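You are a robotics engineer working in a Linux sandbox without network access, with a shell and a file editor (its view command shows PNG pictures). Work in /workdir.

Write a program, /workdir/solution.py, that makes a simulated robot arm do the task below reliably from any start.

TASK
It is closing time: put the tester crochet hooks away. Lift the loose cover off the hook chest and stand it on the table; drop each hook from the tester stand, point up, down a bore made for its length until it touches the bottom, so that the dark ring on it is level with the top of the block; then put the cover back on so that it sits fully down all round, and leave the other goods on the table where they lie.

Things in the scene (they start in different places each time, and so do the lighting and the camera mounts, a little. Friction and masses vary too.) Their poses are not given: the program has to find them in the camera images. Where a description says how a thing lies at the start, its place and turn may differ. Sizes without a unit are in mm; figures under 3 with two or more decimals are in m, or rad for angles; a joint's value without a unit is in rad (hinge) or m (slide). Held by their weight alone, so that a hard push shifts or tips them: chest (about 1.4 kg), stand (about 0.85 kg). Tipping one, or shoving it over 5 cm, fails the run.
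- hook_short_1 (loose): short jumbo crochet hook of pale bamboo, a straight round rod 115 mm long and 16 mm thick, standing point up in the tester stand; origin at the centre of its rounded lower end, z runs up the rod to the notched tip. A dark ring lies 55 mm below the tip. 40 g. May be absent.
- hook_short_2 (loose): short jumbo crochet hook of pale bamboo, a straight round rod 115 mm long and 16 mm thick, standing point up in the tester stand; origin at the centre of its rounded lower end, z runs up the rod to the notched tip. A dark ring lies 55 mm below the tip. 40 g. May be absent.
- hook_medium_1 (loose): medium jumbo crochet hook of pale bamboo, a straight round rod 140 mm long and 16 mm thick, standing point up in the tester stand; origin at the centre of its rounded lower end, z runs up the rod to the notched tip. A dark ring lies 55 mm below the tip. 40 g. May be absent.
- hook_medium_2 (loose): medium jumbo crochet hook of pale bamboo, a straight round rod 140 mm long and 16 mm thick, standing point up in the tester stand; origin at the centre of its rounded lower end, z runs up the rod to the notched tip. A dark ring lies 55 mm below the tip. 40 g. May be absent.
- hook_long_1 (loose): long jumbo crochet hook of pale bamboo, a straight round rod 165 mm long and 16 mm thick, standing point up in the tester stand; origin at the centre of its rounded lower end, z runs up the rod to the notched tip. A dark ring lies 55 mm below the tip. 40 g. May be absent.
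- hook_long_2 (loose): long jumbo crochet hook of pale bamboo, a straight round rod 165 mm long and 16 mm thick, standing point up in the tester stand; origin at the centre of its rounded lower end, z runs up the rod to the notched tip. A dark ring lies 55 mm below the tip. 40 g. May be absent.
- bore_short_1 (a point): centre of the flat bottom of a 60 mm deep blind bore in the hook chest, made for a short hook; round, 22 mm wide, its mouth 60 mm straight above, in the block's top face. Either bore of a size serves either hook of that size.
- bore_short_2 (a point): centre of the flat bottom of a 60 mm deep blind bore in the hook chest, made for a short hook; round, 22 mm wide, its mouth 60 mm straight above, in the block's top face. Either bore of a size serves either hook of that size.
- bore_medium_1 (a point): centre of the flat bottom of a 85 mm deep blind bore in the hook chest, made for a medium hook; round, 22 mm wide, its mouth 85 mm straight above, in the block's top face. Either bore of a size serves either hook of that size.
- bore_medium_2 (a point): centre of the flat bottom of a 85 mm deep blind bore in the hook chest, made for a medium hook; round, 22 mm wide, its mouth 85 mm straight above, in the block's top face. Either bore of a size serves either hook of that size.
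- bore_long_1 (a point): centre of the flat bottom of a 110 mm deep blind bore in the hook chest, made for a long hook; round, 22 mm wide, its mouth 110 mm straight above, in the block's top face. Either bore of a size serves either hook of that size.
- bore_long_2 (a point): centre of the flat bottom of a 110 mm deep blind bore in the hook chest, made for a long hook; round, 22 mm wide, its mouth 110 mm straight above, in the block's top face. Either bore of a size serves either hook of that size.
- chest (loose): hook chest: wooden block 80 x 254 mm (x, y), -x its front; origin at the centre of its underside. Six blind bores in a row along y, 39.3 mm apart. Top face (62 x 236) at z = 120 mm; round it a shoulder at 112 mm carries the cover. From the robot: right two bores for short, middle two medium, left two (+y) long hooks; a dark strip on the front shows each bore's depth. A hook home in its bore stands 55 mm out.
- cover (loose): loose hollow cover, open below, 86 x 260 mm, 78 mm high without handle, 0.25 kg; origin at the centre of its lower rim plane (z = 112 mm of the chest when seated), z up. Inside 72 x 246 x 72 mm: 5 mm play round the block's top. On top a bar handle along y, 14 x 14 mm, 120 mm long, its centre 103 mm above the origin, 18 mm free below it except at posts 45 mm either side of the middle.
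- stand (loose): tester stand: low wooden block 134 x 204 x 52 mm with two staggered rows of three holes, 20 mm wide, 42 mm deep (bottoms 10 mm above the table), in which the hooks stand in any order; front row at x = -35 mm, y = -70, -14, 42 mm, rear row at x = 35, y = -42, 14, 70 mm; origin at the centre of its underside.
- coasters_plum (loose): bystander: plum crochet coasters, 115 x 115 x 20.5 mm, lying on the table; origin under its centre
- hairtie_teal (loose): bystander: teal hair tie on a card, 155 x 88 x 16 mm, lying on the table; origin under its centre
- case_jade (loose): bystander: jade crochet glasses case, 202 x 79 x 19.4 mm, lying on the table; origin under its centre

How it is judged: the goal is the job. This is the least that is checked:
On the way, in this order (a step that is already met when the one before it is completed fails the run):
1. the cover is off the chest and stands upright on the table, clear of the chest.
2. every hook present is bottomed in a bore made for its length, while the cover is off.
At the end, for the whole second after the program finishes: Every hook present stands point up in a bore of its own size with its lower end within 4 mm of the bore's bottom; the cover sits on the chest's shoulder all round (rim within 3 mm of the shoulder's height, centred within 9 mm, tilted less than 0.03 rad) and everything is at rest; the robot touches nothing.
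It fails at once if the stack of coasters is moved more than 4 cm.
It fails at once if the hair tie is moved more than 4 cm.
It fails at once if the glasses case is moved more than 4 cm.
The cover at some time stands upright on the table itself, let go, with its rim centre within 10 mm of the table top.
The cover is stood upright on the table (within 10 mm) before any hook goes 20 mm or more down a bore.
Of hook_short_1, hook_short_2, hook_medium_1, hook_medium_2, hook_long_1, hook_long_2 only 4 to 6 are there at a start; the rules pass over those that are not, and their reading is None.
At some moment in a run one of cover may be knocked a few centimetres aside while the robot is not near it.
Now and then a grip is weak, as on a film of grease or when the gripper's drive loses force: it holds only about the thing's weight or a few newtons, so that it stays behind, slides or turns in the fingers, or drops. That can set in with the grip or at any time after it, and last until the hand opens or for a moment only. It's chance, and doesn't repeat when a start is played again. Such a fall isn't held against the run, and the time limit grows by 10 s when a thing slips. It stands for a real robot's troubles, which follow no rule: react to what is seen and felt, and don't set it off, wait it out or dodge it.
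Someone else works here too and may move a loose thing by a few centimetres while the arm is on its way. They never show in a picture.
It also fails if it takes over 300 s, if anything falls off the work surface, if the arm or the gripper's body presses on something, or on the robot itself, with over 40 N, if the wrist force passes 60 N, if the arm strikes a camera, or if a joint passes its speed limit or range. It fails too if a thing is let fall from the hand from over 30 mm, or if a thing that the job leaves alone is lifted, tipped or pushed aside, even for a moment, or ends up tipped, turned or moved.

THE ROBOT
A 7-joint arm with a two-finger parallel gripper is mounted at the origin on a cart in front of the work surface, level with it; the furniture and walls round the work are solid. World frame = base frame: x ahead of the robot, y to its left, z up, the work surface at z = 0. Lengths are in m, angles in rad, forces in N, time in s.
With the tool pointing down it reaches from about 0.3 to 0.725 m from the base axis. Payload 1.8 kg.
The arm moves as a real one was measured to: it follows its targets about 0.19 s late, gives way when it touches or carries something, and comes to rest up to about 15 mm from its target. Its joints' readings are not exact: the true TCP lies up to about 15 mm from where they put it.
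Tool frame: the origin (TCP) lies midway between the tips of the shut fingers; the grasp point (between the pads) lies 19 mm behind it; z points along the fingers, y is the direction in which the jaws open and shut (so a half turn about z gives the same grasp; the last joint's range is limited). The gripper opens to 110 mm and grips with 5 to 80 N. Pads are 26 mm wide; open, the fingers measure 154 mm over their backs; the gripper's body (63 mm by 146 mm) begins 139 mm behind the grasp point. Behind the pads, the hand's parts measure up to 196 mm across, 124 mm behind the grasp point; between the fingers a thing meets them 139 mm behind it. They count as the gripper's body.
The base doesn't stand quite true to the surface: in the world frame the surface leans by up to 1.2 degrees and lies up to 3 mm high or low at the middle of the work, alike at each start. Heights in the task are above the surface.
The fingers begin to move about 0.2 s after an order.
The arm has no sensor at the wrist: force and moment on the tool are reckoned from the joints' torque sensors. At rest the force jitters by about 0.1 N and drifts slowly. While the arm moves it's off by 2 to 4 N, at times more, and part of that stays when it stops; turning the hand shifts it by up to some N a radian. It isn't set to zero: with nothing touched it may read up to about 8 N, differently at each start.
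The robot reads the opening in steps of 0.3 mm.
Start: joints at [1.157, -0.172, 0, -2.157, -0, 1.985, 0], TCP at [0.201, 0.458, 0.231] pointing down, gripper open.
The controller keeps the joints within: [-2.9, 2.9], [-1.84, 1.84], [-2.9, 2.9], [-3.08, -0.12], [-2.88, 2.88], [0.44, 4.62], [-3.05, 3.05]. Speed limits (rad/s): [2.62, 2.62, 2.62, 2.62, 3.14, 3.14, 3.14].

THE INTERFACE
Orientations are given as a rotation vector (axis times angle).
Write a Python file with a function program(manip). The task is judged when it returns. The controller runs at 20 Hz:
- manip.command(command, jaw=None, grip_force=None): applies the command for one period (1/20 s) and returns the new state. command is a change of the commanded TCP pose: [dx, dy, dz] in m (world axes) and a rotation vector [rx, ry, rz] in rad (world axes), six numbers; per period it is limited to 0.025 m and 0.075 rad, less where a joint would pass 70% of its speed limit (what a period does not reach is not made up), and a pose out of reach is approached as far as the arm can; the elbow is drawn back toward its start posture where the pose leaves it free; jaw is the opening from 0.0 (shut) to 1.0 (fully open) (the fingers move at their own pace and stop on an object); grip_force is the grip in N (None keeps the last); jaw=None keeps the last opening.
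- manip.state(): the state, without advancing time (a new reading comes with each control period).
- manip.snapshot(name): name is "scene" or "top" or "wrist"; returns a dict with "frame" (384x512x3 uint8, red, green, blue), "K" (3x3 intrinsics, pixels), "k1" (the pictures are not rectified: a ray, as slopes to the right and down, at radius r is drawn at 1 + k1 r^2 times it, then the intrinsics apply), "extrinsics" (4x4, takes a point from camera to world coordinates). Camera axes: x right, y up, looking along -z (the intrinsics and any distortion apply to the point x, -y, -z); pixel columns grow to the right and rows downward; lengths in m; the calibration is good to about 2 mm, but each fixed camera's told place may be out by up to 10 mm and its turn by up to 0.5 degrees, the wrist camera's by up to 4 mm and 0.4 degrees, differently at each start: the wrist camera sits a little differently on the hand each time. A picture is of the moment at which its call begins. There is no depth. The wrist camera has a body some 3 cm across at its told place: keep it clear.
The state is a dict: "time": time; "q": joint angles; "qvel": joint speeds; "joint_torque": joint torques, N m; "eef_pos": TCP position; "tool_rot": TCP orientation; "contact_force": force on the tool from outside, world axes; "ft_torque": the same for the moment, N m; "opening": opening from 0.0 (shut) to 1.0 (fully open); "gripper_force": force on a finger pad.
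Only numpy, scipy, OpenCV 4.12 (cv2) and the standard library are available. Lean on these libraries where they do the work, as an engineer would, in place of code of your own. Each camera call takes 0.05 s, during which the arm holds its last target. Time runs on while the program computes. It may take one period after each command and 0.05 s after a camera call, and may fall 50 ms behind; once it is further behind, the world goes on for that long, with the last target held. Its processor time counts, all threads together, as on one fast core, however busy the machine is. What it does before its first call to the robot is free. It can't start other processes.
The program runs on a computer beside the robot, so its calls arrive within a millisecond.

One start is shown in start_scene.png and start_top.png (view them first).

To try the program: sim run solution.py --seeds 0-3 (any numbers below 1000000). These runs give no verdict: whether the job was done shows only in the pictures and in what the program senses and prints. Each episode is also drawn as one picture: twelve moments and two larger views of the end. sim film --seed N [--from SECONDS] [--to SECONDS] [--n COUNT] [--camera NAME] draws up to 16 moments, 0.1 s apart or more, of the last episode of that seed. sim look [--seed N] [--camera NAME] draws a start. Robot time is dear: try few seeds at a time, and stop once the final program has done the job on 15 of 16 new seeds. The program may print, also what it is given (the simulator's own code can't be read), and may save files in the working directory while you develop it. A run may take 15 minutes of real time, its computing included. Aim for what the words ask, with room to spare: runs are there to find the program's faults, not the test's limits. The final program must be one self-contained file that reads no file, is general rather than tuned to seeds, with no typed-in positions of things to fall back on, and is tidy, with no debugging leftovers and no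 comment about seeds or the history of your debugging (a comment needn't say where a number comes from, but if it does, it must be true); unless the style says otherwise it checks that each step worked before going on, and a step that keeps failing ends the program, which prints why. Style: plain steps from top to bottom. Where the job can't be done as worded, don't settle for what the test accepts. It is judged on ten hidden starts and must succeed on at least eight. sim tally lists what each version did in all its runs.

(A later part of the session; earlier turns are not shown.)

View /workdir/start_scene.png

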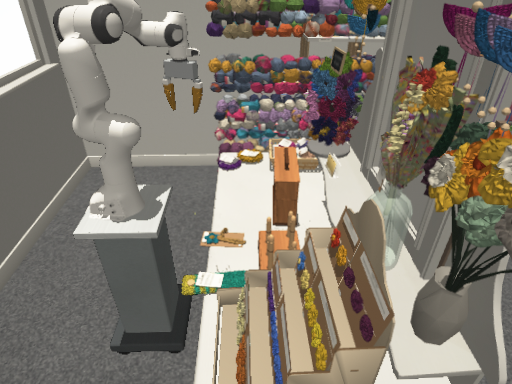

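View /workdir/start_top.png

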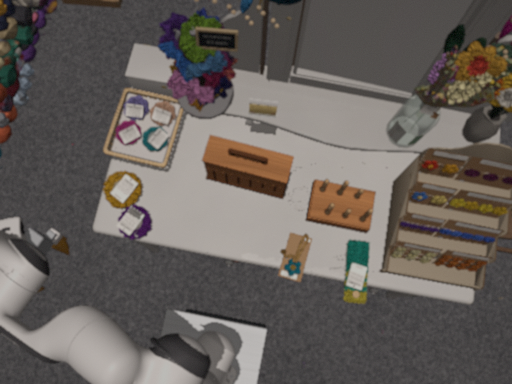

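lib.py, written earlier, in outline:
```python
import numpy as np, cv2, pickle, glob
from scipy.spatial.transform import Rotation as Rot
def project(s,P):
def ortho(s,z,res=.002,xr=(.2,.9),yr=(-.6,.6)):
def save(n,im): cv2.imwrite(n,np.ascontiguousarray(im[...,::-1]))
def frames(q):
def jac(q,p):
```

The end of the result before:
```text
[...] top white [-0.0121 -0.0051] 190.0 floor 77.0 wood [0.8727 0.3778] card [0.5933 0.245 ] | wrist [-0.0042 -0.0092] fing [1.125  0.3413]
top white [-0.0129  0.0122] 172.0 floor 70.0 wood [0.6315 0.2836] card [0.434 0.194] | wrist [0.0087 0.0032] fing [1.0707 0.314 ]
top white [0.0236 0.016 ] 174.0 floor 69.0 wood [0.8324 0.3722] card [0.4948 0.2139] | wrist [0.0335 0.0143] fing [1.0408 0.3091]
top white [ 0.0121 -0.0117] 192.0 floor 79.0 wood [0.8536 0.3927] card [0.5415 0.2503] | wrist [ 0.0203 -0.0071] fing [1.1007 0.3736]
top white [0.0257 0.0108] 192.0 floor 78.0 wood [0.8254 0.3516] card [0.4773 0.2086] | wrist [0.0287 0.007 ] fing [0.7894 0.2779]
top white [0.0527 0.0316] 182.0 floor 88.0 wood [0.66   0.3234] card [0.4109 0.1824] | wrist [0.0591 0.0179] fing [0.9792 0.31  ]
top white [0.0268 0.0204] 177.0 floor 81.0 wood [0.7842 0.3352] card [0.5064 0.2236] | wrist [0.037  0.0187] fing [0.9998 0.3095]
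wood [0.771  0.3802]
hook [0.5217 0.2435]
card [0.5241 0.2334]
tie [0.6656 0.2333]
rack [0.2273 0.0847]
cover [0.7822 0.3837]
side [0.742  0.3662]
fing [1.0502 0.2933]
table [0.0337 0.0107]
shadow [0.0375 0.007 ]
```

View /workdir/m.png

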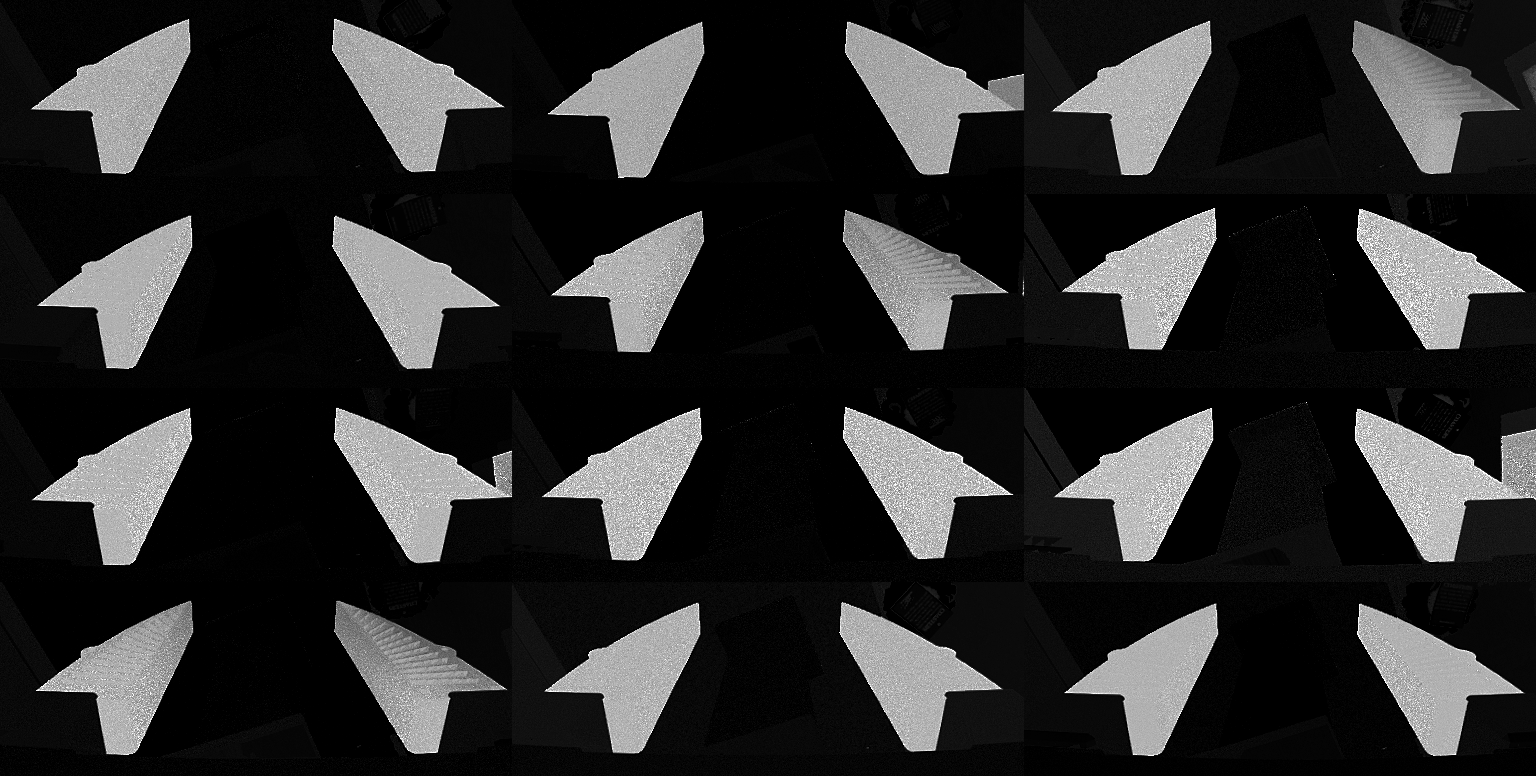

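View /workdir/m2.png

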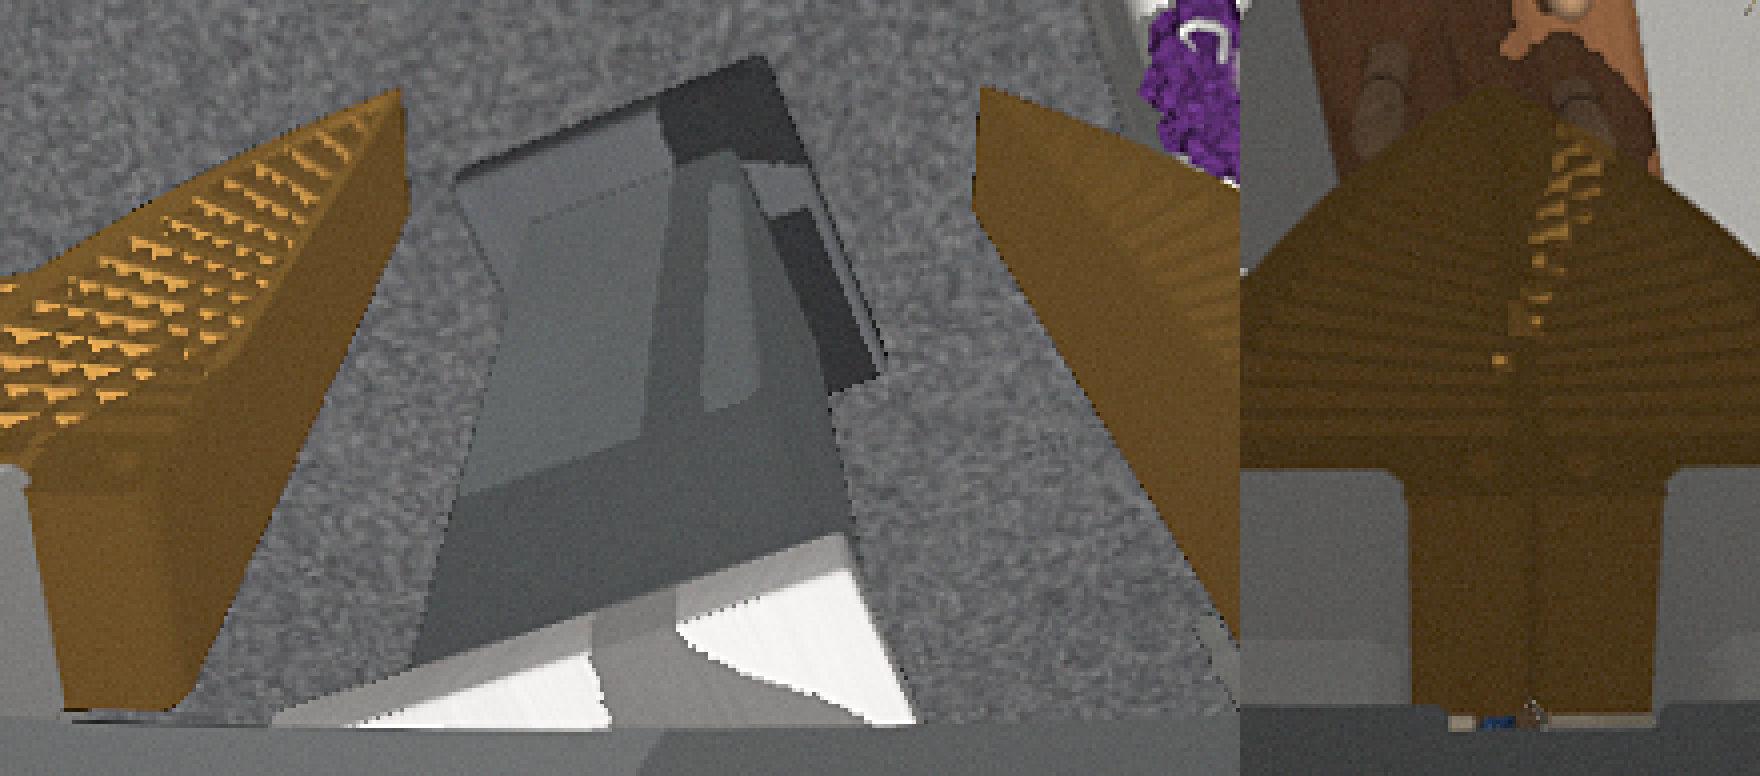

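```bash
cd /workdir; python3 -c "
from lib import *
log,S=pickle.load(open('d/p1.pkl','rb'))
g=lambda im:(255*(im/255.)**.55).astype('u1')
a=np.hstack([S[8]['wrist']['frame'][110:290,0:180],S[3]['wrist']['frame'][0:180,80:260],S[5]['wrist']['frame'][0:180,60:240]])
b=np.hstack([S[7]['wrist']['frame'][170:350,0:180],S[6]['wrist']['frame'][0:180,60:240],S[4]['wrist']['frame'][0:180,80:260]])
save('m.png',cv2.resize(g(np.vstack([a,b])),None,fx=3.4,fy=3.4,interpolation=cv2.INTER_CUBIC))
im=np.vstack([S[k]['wrist']['frame'][190:384,:300] for k in (0,3)]);im=cv2.resize(g(im),None,fx=4,fy=4,interpolation=cv2.INTER_NEAREST)
for x in range(0,300,20): cv2.putText(im,str(x),(x*4,12),0,.4,(255,0,0));im[:,x*4]=(0,255,255)
for k in (0,1):
  for y in range(200,384,20): cv2.putText(im,str(y),(0,(y-190+194*k)*4),0,.4,(255,0,0));im[(y-190+194*k)*4]=(0,255,255)
save('m2.png',im)
"
```

View /workdir/m.png

View /workdir/m2.png

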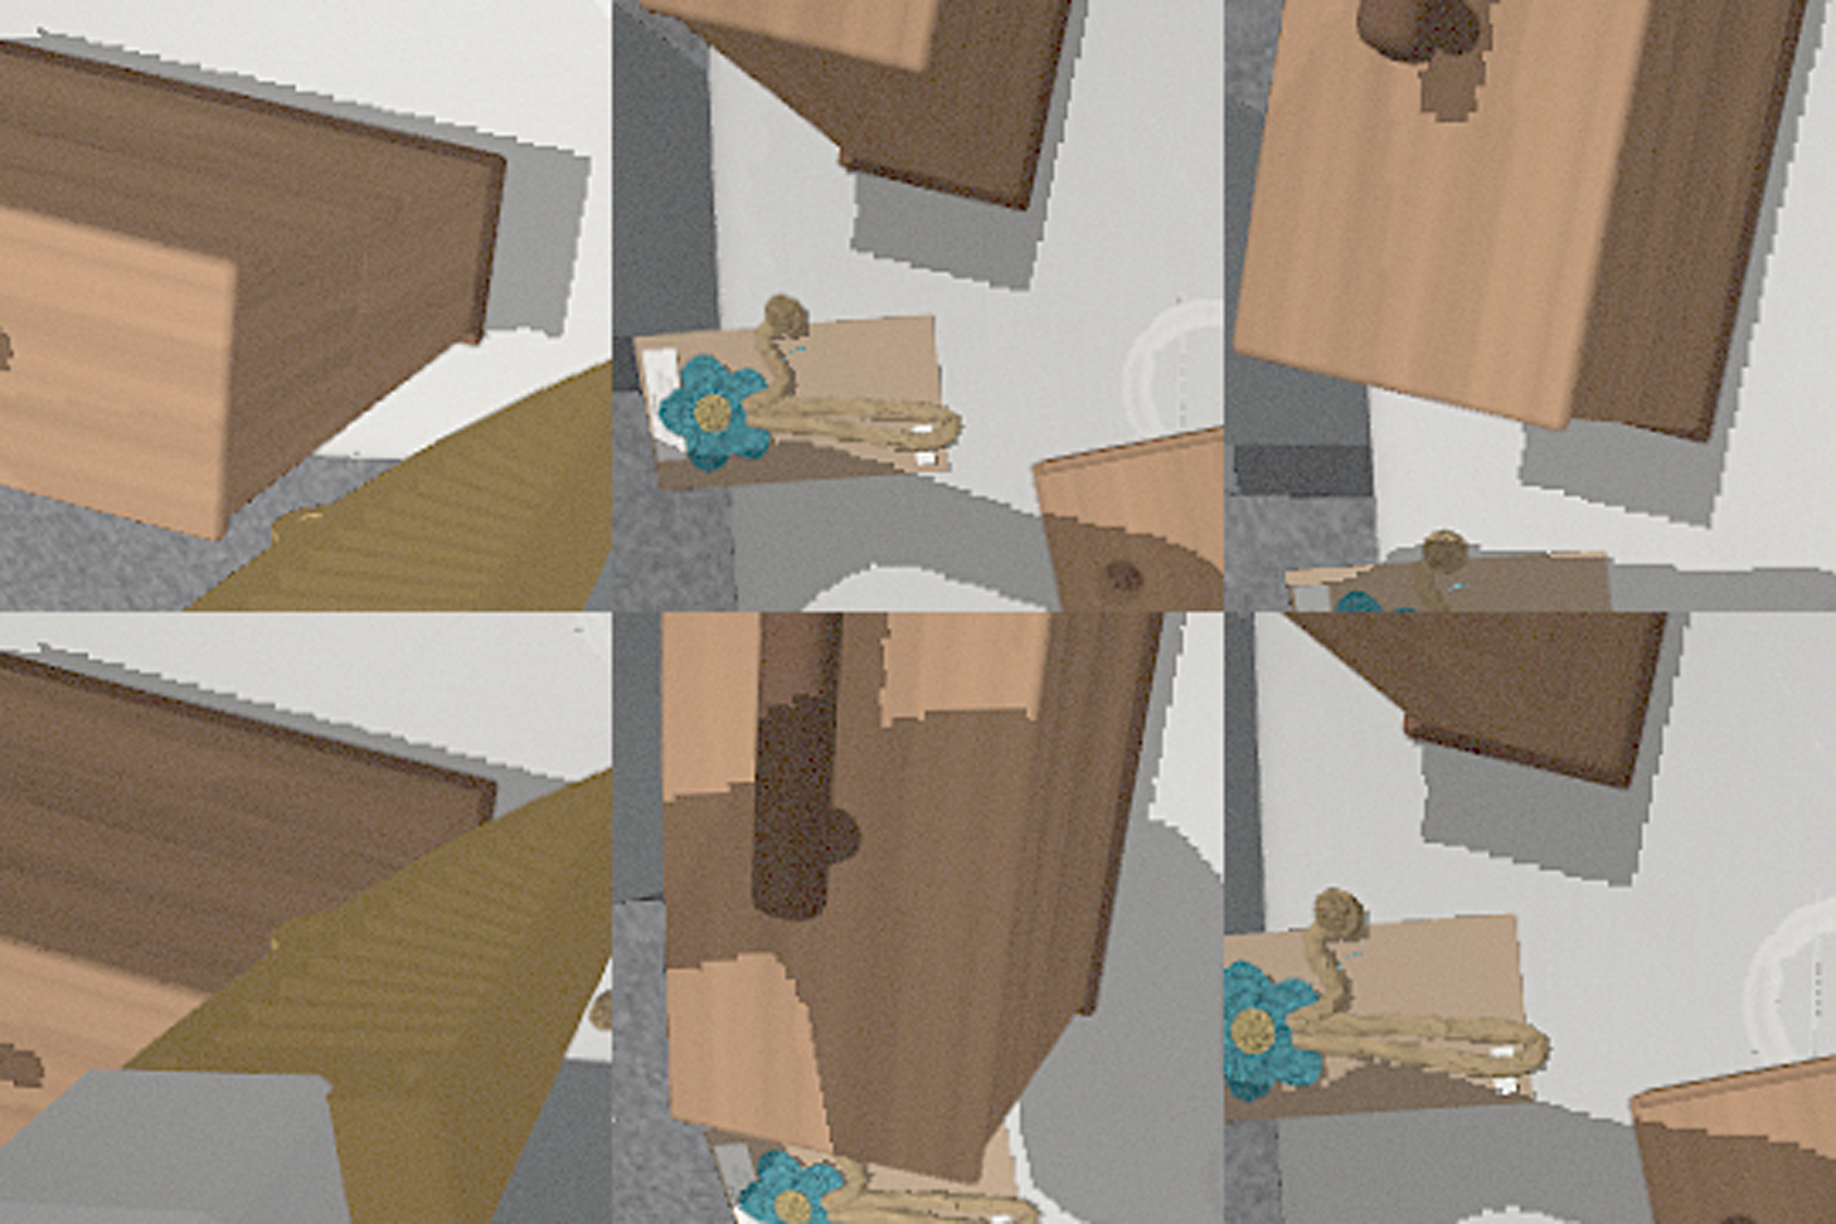

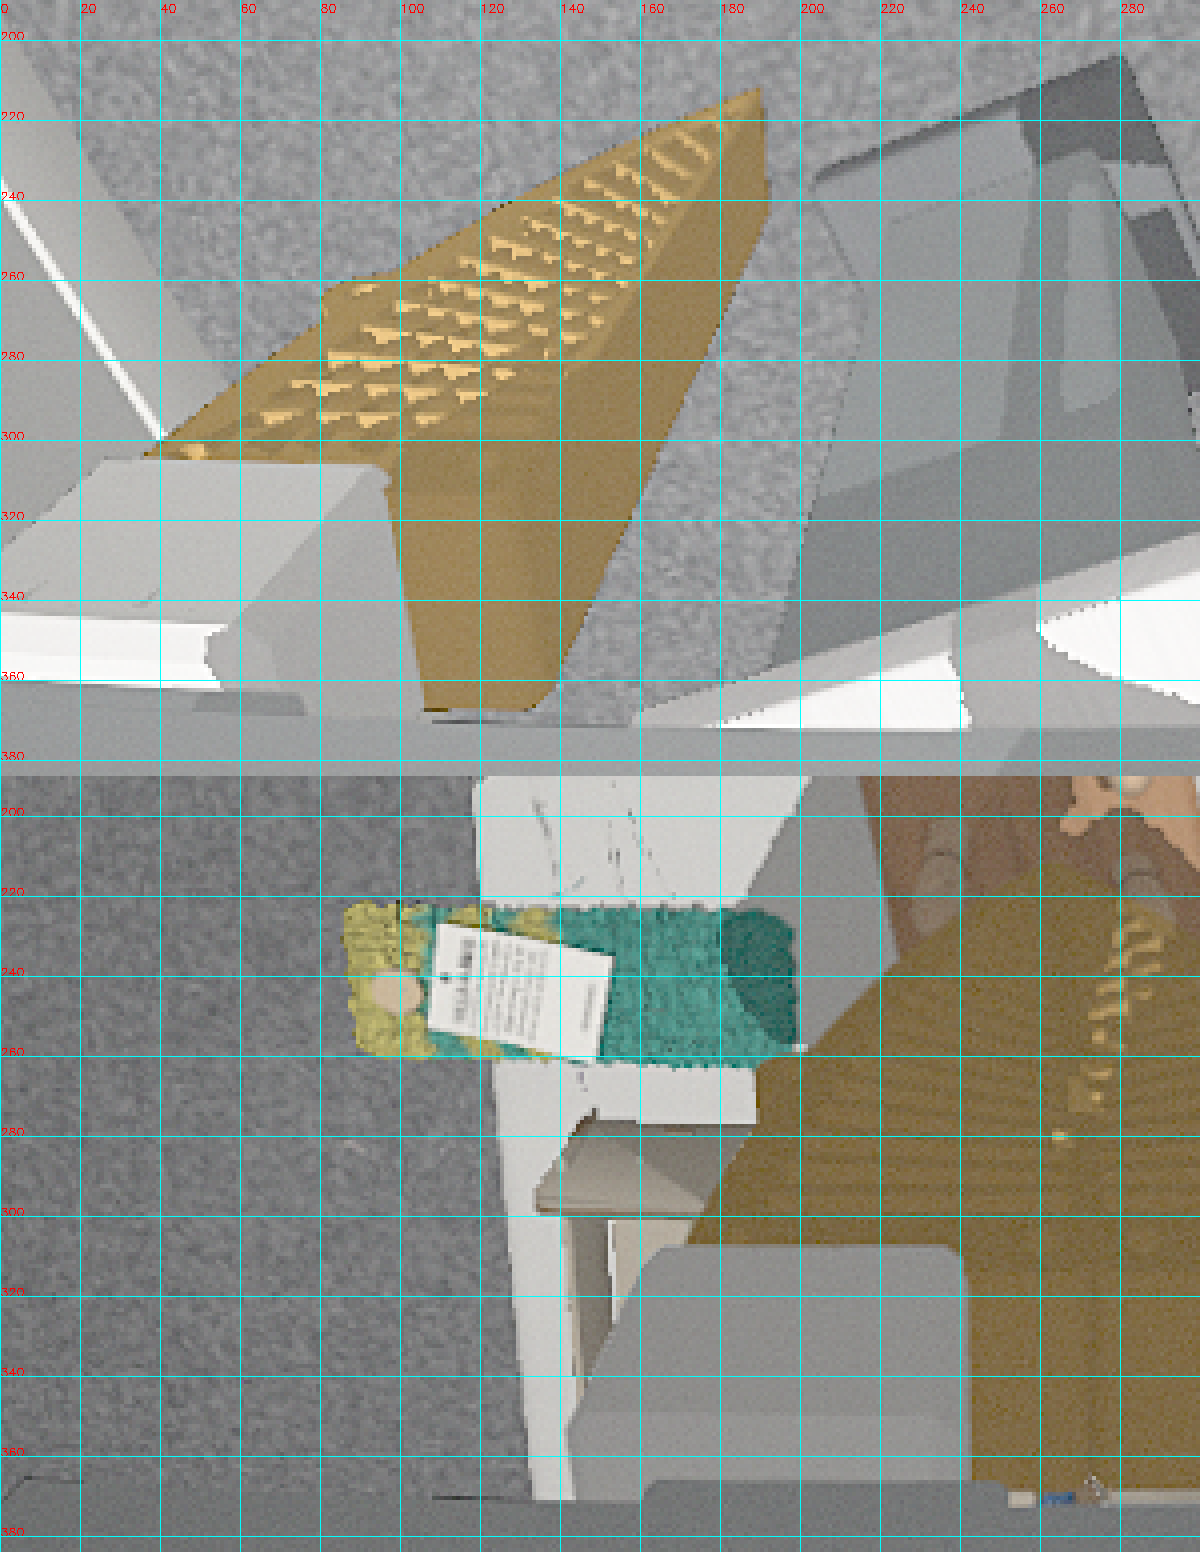

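```bash
cd /workdir; python3 -c "
from lib import *
from scipy.optimize import least_squares
D=[pickle.load(open(f,'rb')) for f in sorted(glob.glob('d/start*'))]
def tips(f):
    l=np.log(cv2.resize(f[190:270,140:390].astype('f4'),None,fx=4,fy=4,interpolation=cv2.INTER_LINEAR)+1)
    m=((l[...,0]-l[...,2]>.45)&(l[...,1]-l[...,2]>.3)).astype('u1')
    n,lab,st,_=cv2.connectedComponentsWithStats(m);out=[]
    for side,u in((1,30),(-1,220)):
        v,uu=np.nonzero(lab==lab[4*55,4*u]);p=(np.c_[uu,v]+.5)/4-.5+(140,190)
        for d in((side*.7,-1),(side*1,.25)):
            out.append(p[np.argsort(p@d)[-3:]].mean(0))
    return np.array(out)
T=np.array([tips(d['wrist']['frame']) for d in D]);print(T.reshape(12,8),T.mean(0),T.std(0))
d=D[0];s=d['state'];R=Rot.from_rotvec(s['tool_rot']).as_matrix();p=s['eef_pos']
P=lambda X:project(d['wrist'],np.array(X)@R.T+p)
for k in (0,1):
    r=least_squares(lambda x:(P([[x[0],-x[1],x[2]],[x[0],x[1],x[2]]])-T.mean(0)[[k,k+2]]).ravel(),[.01,.055,0]);print(r.x,r.fun)
print(P([[.013,-.055,0],[-.013,-.055,0],[.013,.055,0],[-.013,.055,0]]))
for a,b in [((189.5,212),(261,212)),((81,262),(189,262)),((26,304),(163,307)),((137,362),(272,366))]:
    r=least_squares(lambda x:(P([x-(0,.055,0),x])-[a,b]).ravel(),[0,0,-.05]);print(r.x,r.fun)
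"
```

```text
[[188.375  208.875  189.875  241.0417 334.125  208.7083 331.625  239.375 ]
 [189.375  211.7083 191.625  242.875  334.875  211.625  332.625  241.875 ]
 [185.125  210.7083 187.125  241.625  330.4583 210.625  327.875  240.875 ]
 [190.375  211.625  191.375  242.875  334.875  211.4583 331.625  241.875 ]
 [189.125  206.7917 191.375  236.625  333.125  205.7083 330.875  236.875 ]
 [190.125  203.7917 192.125  234.125  334.9583 204.7083 332.875  235.625 ]
 [189.375  209.875  191.4583 241.125  335.875  209.625  333.7083 240.9583]
 [187.125  209.7083 189.2917 241.2083 333.125  208.7083 330.875  239.875 ]
 [187.125  209.7083 188.4583 241.4583 333.0417 210.5417 330.625  241.625 ]
 [190.125  208.875  192.2917 239.9583 336.2083 208.9583 333.875  238.875 ]
 [185.7917 210.875  187.625  241.875  329.875  209.7083 326.9583 240.125 ]
 [191.2917 211.375  193.5417 241.9583 335.2083 211.625  332.875  241.875 ]] [[188.6111 209.4931]
 [190.5139 240.5625]
 [333.8125 209.3333]
 [331.3681 239.9861]] [[1.8459 2.183 ]
 [1.9255 2.4928]
 [1.9128 2.1179]
 [2.0555 1.9464]]
[0.0086 0.0576 0.0071] [ 0.     -0.0175  0.      0.0175]
[-0.0191  0.0582  0.0099] [ 0.0007 -0.2068  0.0012  0.2071]
[[189.7342 206.793 ]
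 [191.5696 238.2889]
 [333.1974 206.673 ]
 [330.978  238.128 ]]
[ 0.0088 -0.0004 -0.0001] [ 0.     -0.0032  0.      0.0032]
[ 0.0108 -0.038  -0.0856] [ 0.01   -0.5936 -0.0032  0.583 ]
[ 0.0111 -0.0405 -0.1221] [ 0.0119 -0.2955 -0.0039  0.2856]
[-0.0156  0.0014 -0.1226] [-0.0351  1.247  -0.0062 -1.2339]
```

```bash
cd /workdir; cat > vis.py <<'E'
import cv2
import numpy as np
from scipy.optimize import least_squares
from scipy.spatial.transform import Rotation

cv2.setNumThreads(1)

# Outlines, as boxes (half x, half y, z from, z to); the last box carries the top face.
CHEST = [(0.043, 0.130, 0.0, 0.010), (0.040, 0.127, 0.0, 0.112), (0.031, 0.118, 0.112, 0.120)]
COVER = [(0.043, 0.130, 0.0, 0.078)]
SHUT_CHEST = CHEST[:2] + [(0.043, 0.130, 0.112, 0.190)]
STAND = [(0.067, 0.102, 0.0, 0.052)]
JAW_SPAN = 0.110
FINGER = np.array([(x, y, z) for x in (-0.013, 0.013) for y, z in
                   [(0, 0), (0.004, 0), (0.022, -0.04), (0.04, -0.085), (0.044, -0.122), (0.045, -0.15), (0, -0.15)]])


def rotation(vector):
    return cv2.Rodrigues(np.asarray(vector, float))[0]


def turn(yaw):
    return rotation([0, 0, yaw])


def attitude(pose):
    """Rotation of a pose (x, y, z, yaw, lean about x, lean about y)."""
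    return rotation([pose[4], pose[5], 0]) @ turn(pose[3])


def place(pose, points):
    """Points of a body, in the world."""
    return np.asarray(points) @ attitude(pose).T + pose[:3]


def sample(image, pixels):
    pixels = pixels.astype(np.float32)
    return cv2.remap(image, pixels[..., 0], pixels[..., 1], cv2.INTER_LINEAR)


class View:
    """One picture, with its geometry and its shadow-free colour maps."""

    def __init__(self, shot, state=None, mount=np.zeros(3)):
        self.K, self.k1 = np.asarray(shot["K"]), shot["k1"]
        self.R, self.eye = shot["extrinsics"][:3, :3], shot["extrinsics"][:3, 3].copy()
        self.rgb = shot["frame"].astype(np.float32)
        log = np.log(cv2.GaussianBlur(self.rgb, (0, 0), 0.8) + 1)
        red_blue, red_green = log[..., 0] - log[..., 2], log[..., 0] - log[..., 1]
        white = (log[::4, ::4, 1] > np.log(130)) & (abs(red_blue[::4, ::4]) < 0.15)
        if white.any():
            red_blue -= np.median(red_blue[::4, ::4][white])
            red_green -= np.median(red_green[::4, ::4][white])
        self.red_blue, self.red_green = red_blue, red_green
        self.tint = red_blue + 2 * red_green
        self.warm = ((self.tint > 0.65) & (red_green > 0.3 * red_blue) & (red_green < 0.8 * red_blue)).astype(np.float32)
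        self.open = np.ones(self.tint.shape, np.float32)
        if state is not None:
            self.tcp, self.tool = state["eef_pos"], rotation(state["tool_rot"])
            self.eye += self.tool @ mount
            self.open[355:] = 0
            for side in (-1, 1):
                finger = (FINGER + [0, state["opening"] * JAW_SPAN / 2, 0]) * [1, side, 1]
                hull = cv2.convexHull(self.project(finger @ self.tool.T + self.tcp).round().astype(np.int32))
                cv2.fillConvexPoly(self.open, hull, 0)
            self.open = cv2.erode(self.open, np.ones((3, 3)))

    def project(self, points):
        local = (points - self.eye) @ self.R
        slope = local[..., :2] / local[..., 2:] * [-1, 1]
        r2 = np.minimum((slope ** 2).sum(-1, keepdims=True), 2.0)
        return slope * (1 + self.k1 * r2) * self.K.diagonal()[:2] + self.K[:2, 2]

    def on_plane(self, pixels, z):
        slope = cv2.undistortPoints(np.asarray(pixels, float).reshape(-1, 1, 2), self.K, np.array([self.k1, 0, 0, 0]))[:, 0]
        rays = np.c_[slope * [1, -1], -np.ones(len(slope))] @ self.R.T
        return self.eye + rays * (z - self.eye[2]) / rays[:, 2:]


def corners(box):
    return np.array([(x * box[0], y * box[1], z) for x in (-1, 1) for y in (-1, 1) for z in box[2:]])


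def outline(view, boxes, pose):
    """Points on a body's silhouette (body frame) and the outward normals there (picture)."""
    points, normals, hulls = [], [], []
    for box in boxes:
        vertices = corners(box)
        pixels = view.project(place(pose, vertices))
        order = cv2.convexHull(pixels.astype(np.float32), returnPoints=False).ravel()
        hulls.append(pixels[order].astype(np.float32))
        for i, j in zip(order, np.roll(order, -1)):
            along = pixels[j] - pixels[i]
            count = int(min(np.linalg.norm(along), 400) / 5)
            for share in np.linspace(0, 1, count + 2)[1:-1]:
                points.append(vertices[i] + share * (vertices[j] - vertices[i]))
                normals.append(np.array([along[1], -along[0]]) / np.linalg.norm(along))
    points, normals = np.array(points), np.array(normals)
    outside = view.project(place(pose, points)) + 0.7 * normals
    keep = [all(cv2.pointPolygonTest(hull, pixel, False) < 0 for hull in hulls) for pixel in outside.tolist()]
    return points[keep], normals[keep]


def find_edges(view, mask, pixels, normals, reach):
    """Distance along each normal to the nearest edge of a mask (nan if none), and which could be seen."""
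    steps = np.arange(-reach - 2, reach + 3)
    inside = sample(mask, pixels[:, None] + steps[:, None] * normals[:, None]) > 0.5
    seen = sample(view.open, pixels[:, None] + steps[:, None] * normals[:, None]) > 0.99
    edge = inside[:, :-3] & inside[:, 1:-2] & ~inside[:, 2:-1] & ~inside[:, 3:] & seen[:, :-3] & seen[:, 3:]
    middles = steps[1:-2] + 0.5
    rough = middles[np.where(edge, abs(middles), np.inf).argmin(1)]
    fine = np.arange(-3, 3.1, 0.5)
    colours = sample(view.rgb, pixels[:, None] + (rough[:, None] + fine)[..., None] * normals[:, None])
    contrast = colours[:, 0] - colours[:, -1]
    share = np.einsum("ijk,ik->ij", colours - colours[:, -1:], contrast) / ((contrast ** 2).sum(1)[:, None] + 1)
    distance = rough - 3.25 + 0.5 * np.clip(2 * share - 0.5, 0, 1).sum(1)
    return np.where(edge.any(1), distance, np.nan), seen[:, reach - 1] & seen[:, reach + 5]


def fit_outline(view, boxes, prior, spread):
    """Pose that lays a body's silhouette on the picture, and the share of it that matches."""
    pose = prior.copy()
    for reach in (10, 5, 3):
        points, normals = outline(view, boxes, pose)
        pixels = view.project(place(pose, points))
        distance, seen = find_edges(view, view.warm, pixels, normals, reach)
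        found = np.isfinite(distance)
        if found.sum() < 15:
            return prior, 0.0
        points, normals = points[found], normals[found]
        edges = pixels[found] + distance[found, None] * normals

        def misfit(p):
            return ((view.project(place(p, points)) - edges) * normals).sum(1)

        def residuals(p):
            error = misfit(p)
            return np.r_[error / (1 + (4 * error / reach) ** 2) ** 0.4, (p - prior) / spread]

        pose = least_squares(residuals, pose, x_scale=spread, method="lm", max_nfev=60).x
    view.dbg = edges, misfit(pose)
    return pose, (abs(misfit(pose)) < 1.2).sum() / max(seen.sum(), 30)


def search_outline(view, boxes, guess, reach, swing):
    """Coarse pose of a body within `reach` and `swing` of a guess, by matching its silhouette."""
    cell, z = 0.004, guess[2] + boxes[-1][3]
    half, extra = 48, int(reach / cell)
    axis = np.arange(-half - extra, half + extra + 1) * cell
    x, y = np.meshgrid(guess[0] + axis, guess[1] + axis)
    plan = sample((2 * view.warm - 1) * view.open, view.project(np.dstack([x, y, np.full_like(x, z)])))
    best = (-np.inf, None)
    for yaw in guess[3] + np.arange(-swing, swing + 0.01, 0.05):
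        shape = np.zeros((2 * half + 1,) * 2, np.uint8)
        for box in boxes:
            rays = place(np.r_[guess[:3], yaw, guess[4:]], corners(box)) - view.eye
            flat = (view.eye + rays * (z - view.eye[2]) / rays[:, 2:] - guess[:3])[:, :2] / cell + half
            cv2.fillConvexPoly(shape, cv2.convexHull(flat.round().astype(np.int32)), 1)
        template = 2.0 * shape.astype(np.float32) - cv2.dilate(shape, np.ones((9, 9)))
        _, score, _, at = cv2.minMaxLoc(cv2.matchTemplate(plan, template, cv2.TM_CCORR))
        if score > best[0]:
            best = score, np.r_[guess[:2] + (np.array(at) - extra) * cell, guess[2], yaw, guess[4:]]
    return best[1]


def find_mount(view, opening):
    """Shift of the wrist camera (tool frame) that puts the fingertips where the picture shows them."""
    finger = ((view.red_blue > 0.45) & (view.red_blue - view.red_green > 0.3)).astype(np.uint8)
    labels = cv2.connectedComponents(finger)[1]
    model, seen = [], []
    for side in (-1, 1):
        y = side * (opening * JAW_SPAN / 2 + 0.0006)
        u, v = view.project(view.tcp + view.tool @ [0.01, y + side * 0.012, -0.06]).astype(int)
        rows, columns = np.nonzero(labels[:275] == labels[v, u])
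        pixels = np.c_[columns, rows]
        for x, direction in ((0.0126, (-0.7 * side, -1)), (-0.0126, (-side, 0.25))):
            model.append(view.tcp + view.tool @ [x, y, 0])
            seen.append(pixels[np.argsort(pixels @ direction)[-2:]].mean(0))
    fit = least_squares(lambda d: np.r_[(view.project(model - view.tool @ d) - seen).ravel(), d / 0.003], np.zeros(3))
    return fit.x, abs(fit.fun[:8]).max()


def first_look(view):
    """Rough poses of the shut chest and of the stand: the two large wooden things within reach."""
    cell = 0.004
    x, y = np.meshgrid(np.arange(0.3, 0.8, cell), np.arange(-0.6, 0.6, cell))
    wood = sample(view.warm * (view.tint > 1.0), view.project(np.dstack([x, y, np.full_like(x, 0.1)]))) > 0.5
    wood = cv2.morphologyEx(wood.astype(np.uint8), cv2.MORPH_CLOSE, np.ones((3, 3)))
    depth = cv2.distanceTransform(wood, cv2.DIST_L2, 5)
    count, _, stats, centres = cv2.connectedComponentsWithStats((depth > 0.032 / cell).astype(np.uint8))
    blobs = [np.r_[x[0, 0] + centres[i, 0] * cell, y[0, 0] + centres[i, 1] * cell, 0, 0, 0, 0]
             for i in 1 + np.argsort(-stats[1:, cv2.CC_STAT_AREA])[:2]]
    spread = np.array([0.03, 0.03, 1e-4, 0.2, 1e-4, 1e-4])
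    return [[fit_outline(view, boxes, search_outline(view, boxes, blob, 0.06, 0.7), spread) for blob in blobs] for boxes in (SHUT_CHEST, STAND)]
E
cat > t1.py <<'E'
from lib import *
from vis import *
import time
D=[pickle.load(open(f,'rb')) for f in sorted(glob.glob('d/start*'))]
ims=[]
for d in D:
    t=time.time();v=View(d['top']);r=first_look(v)
    print(find_mount(View(d['wrist'],d['state']),1),[(p[[0,1,3]],round(s,2)) for a in r for p,s in a],round(time.time()-t,2))
    ims.append((v.warm*255*np.clip(v.tint/1.5,0,1))[100:300,120:420])
cv2.imwrite('m2.png',np.vstack([np.hstack(ims[i*4:i*4+4]) for i in range(3)]))
log,S=pickle.load(open('d/p1.pkl','rb'))
mount,_=find_mount(View(S[0]['wrist'],S[0]['state']),1)
r=first_look(View(S[0]['top']));ch=max(r[0],key=lambda a:a[1])[0];st=max(r[1],key=lambda a:a[1])[0];print(ch,st)
ims=[]
for s in S[1:]:
    v=View(s['wrist'],s['state'],mount);im=cv2.resize((v.rgb*(.6+.4*v.open[...,None])).astype('u1'),None,fx=1.2,fy=1.2)
    for b,p in((SHUT_CHEST,ch),(STAND,st)):
        t=time.time();v.dbg=[],[];g=search_outline(v,b,p,.04,.15);t1=time.time();q,sc=fit_outline(v,b,g,np.array([.02,.02,.01,.1,.02,.02]));print(q,round(sc,2),round(t1-t,3),round(time.time()-t1,3),np.std(v.dbg[1]).round(2),end=' | ')
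        for e,m in zip(*v.dbg): cv2.circle(im,tuple((e*1.2).round().astype(int)),1,(0,255,0) if abs(m)<.6 else (255,0,0) if m>0 else (0,0,255),-1)
    print();ims.append(im)
ims.append(im*0)
save('m.png',np.vstack([np.hstack(ims[i*3:i*3+3]) for i in range(3)]))
E
python3 t1.py
```

View /workdir/m.png

```text
(array([0.001 , 0.0005, 0.003 ]), np.float64(0.9477984350936879)) [(array([ 0.5548,  0.0118, -0.1303]), np.float64(0.98)), (array([ 0.5698, -0.2937,  0.1669]), np.float64(0.35)), (array([ 0.5697, -0.0168, -0.0559]), np.float64(0.42)), (array([ 0.5945, -0.3135,  0.2032]), np.float64(0.69))] 0.84
(array([ 0.003 , -0.0004,  0.003 ]), np.float64(1.5544793166400837)) [(array([ 0.4834,  0.0263, -0.219 ]), np.float64(0.96)), (array([ 0.5658, -0.2927,  0.1598]), np.float64(0.31)), (array([ 0.5018, -0.003 , -0.2166]), np.float64(0.45)), (array([ 0.5874, -0.3135,  0.227 ]), np.float64(0.88))] 0.82
(array([0.0021, 0.0028, 0.0035]), np.float64(1.3761029444661688)) [(array([0.5627, 0.056 , 0.1965]), np.float64(0.96)), (array([ 0.5945, -0.2545,  0.482 ]), np.float64(0.34)), (array([0.5906, 0.0273, 0.1692]), np.float64(0.65)), (array([ 0.5928, -0.2228,  0.4775]), np.float64(0.72))] 0.79
(array([ 0.0031, -0.0005,  0.0015]), np.float64(0.7147511114024496)) [(array([ 0.6102, -0.0523, -0.1414]), np.float64(0.96)), (array([ 0.5782, -0.2712, -0.0051]), np.float64(0.56)), (array([ 0.6289, -0.0858, -0.1645]), np.float64(0.74)), (array([ 0.6012, -0.3291, -0.0029]), np.float64(0.74))] 0.69
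(array([-0.0006,  0.0001, -0.0005]), np.float64(1.1912130164078008)) [(array([ 0.537 ,  0.0361, -0.1916]), np.float64(0.92)), (array([ 0.5642, -0.2809,  0.2561]), np.float64(0.34)), (array([ 0.5494,  0.0093, -0.1094]), np.float64(0.4)), (array([ 0.5752, -0.2475,  0.3077]), np.float64(0.52))] 0.7
(array([-0.0021, -0.0007,  0.0005]), np.float64(0.9408006242166209)) [(array([0.5947, 0.0557, 0.1023]), np.float64(0.96)), (array([ 0.5421, -0.2613,  0.194 ]), np.float64(0.48)), (array([0.6214, 0.0298, 0.0902]), np.float64(0.82)), (array([ 0.5559, -0.2295,  0.1885]), np.float64(0.69))] 0.66
(array([ 0.0013, -0.0009,  0.0034]), np.float64(0.43109816659253397)) [(array([ 0.5253,  0.0389, -0.0467]), np.float64(0.92)), (array([ 0.5376, -0.3086, -0.1928]), np.float64(0.68)), (array([ 0.5373,  0.0092, -0.0462]), np.float64(0.46)), (array([ 0.5645, -0.2847, -0.2058]), np.float64(0.97))] 0.7
(array([0.001 , 0.0011, 0.0021]), np.float64(1.3574311706298658)) [(array([0.6062, 0.0416, 0.0572]), np.float64(0.98)), (array([ 0.5829, -0.1803, -0.0137]), np.float64(0.55)), (array([0.6311, 0.0123, 0.0332]), np.float64(0.72)), (array([ 0.6062, -0.2321, -0.0156]), np.float64(0.69))] 0.58
(array([0.0017, 0.0013, 0.003 ]), np.float64(0.9672645854413418)) [(array([ 0.496 ,  0.0817, -0.1633]), np.float64(0.96)), (array([ 0.608 , -0.2831,  0.4732]), np.float64(0.28)), (array([ 0.5084,  0.0554, -0.0567]), np.float64(0.33)), (array([ 0.6088, -0.248 ,  0.5506]), np.float64(0.8))] 0.68
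(array([ 0.0002, -0.0016,  0.0029]), np.float64(0.9974533837589092)) [(array([0.6316, 0.0861, 0.1262]), np.float64(0.92)), (array([ 0.6132, -0.2971,  0.1892]), np.float64(0.58)), (array([0.66  , 0.0605, 0.1197]), np.float64(0.76)), (array([ 0.6306, -0.264 ,  0.1942]), np.float64(0.76))] 0.64
(array([0.0034, 0.0031, 0.0008]), np.float64(1.3304004326777772)) [(array([ 0.6131, -0.0241, -0.1575]), np.float64(0.98)), (array([ 0.5716, -0.2513, -0.0991]), np.float64(0.56)), (array([ 0.6322, -0.0553, -0.1498]), np.float64(0.74)), (array([ 0.5906, -0.3051, -0.0994]), np.float64(0.76))] 0.76
(array([ 0.0034, -0.0013,  0.0002]), np.float64(1.2394020735927143)) [(array([ 0.5735, -0.0404,  0.154 ]), np.float64(0.96)), (array([ 0.5669, -0.2635,  0.058 ]), np.float64(0.56)), (array([0.59  , 0.0004, 0.1656]), np.float64(0.75)), (array([ 0.5945, -0.3251,  0.0562]), np.float64(0.72))] 0.74
[ 0.4834  0.0263 -0.     -0.219  -0.     -0.    ] [ 0.5874 -0.3135 -0.      0.2272 -0.     -0.    ]
[ 0.4833  0.0122  0.004  -0.2422 -0.0143  0.0052] 0.85 0.03 0.044 0.64 | [ 0.5865 -0.3437 -0.0056  0.184  -0.0013  0.0009] 1.0 0.029 0.033 0.26 | 
[ 0.4834  0.0128  0.004  -0.2398 -0.0215  0.0019] 0.95 0.03 0.046 0.3 | [ 0.5914 -0.3375 -0.      0.2272 -0.     -0.    ] 0.0 0.029 0.002 nan | 
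[ 0.4849  0.0075 -0.0079 -0.2437 -0.0446  0.041 ] 0.97 0.03 0.056 0.49 | [ 0.5823 -0.3328 -0.013   0.179  -0.0041 -0.0014] 1.0 0.03 0.031 0.16 | 
[ 0.4862  0.0103 -0.0076 -0.2568 -0.0261  0.0176] 0.97 0.031 0.066 0.6 | [ 0.5837 -0.3301 -0.0106  0.1864 -0.0074 -0.002 ] 0.95 0.03 0.039 1.05 | 
[ 0.4877  0.0135  0.002  -0.247  -0.0181 -0.002 ] 0.9 0.031 0.074 0.87 | [ 0.5843 -0.3348 -0.007   0.1843 -0.0238 -0.015 ] 0.8 0.032 0.054 1.01 | 
[ 0.4853 -0.0143  0.0059 -0.2438 -0.0138 -0.0164] 0.61 0.031 0.155 0.89 | [ 0.5902 -0.3373  0.0006  0.1851 -0.0295 -0.0164] 0.93 0.027 0.037 0.37 | 
[ 0.481  -0.0092  0.0007 -0.2534  0.0016 -0.0005] 0.94 0.028 0.054 0.26 | [ 0.5836 -0.3291 -0.0037  0.1825 -0.019   0.0094] 0.95 0.031 0.037 0.37 | 
[ 0.4854  0.0065  0.0046 -0.2347 -0.0371  0.0295] 0.9 0.03 0.064 0.58 | [ 0.5822 -0.3308 -0.0046  0.1859 -0.0175  0.0009] 0.69 0.031 0.077 0.82 | 
[ WARN:0@9.188] global loadsave.cpp:1063 imwrite_ Unsupported depth image for selected encoder is fallbacked to CV_8U.
numpy/_core/_methods.py:222: RuntimeWarning: Degrees of freedom <= 0 for slice
  ret = _var(a, axis=axis, dtype=dtype, out=out, ddof=ddof,
numpy/_core/_methods.py:180: RuntimeWarning: invalid value encountered in divide
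  arrmean = um.true_divide(arrmean, div, out=arrmean,
numpy/_core/_methods.py:214: RuntimeWarning: invalid value encountered in scalar divide
  ret = ret.dtype.type(ret / rcount)
```

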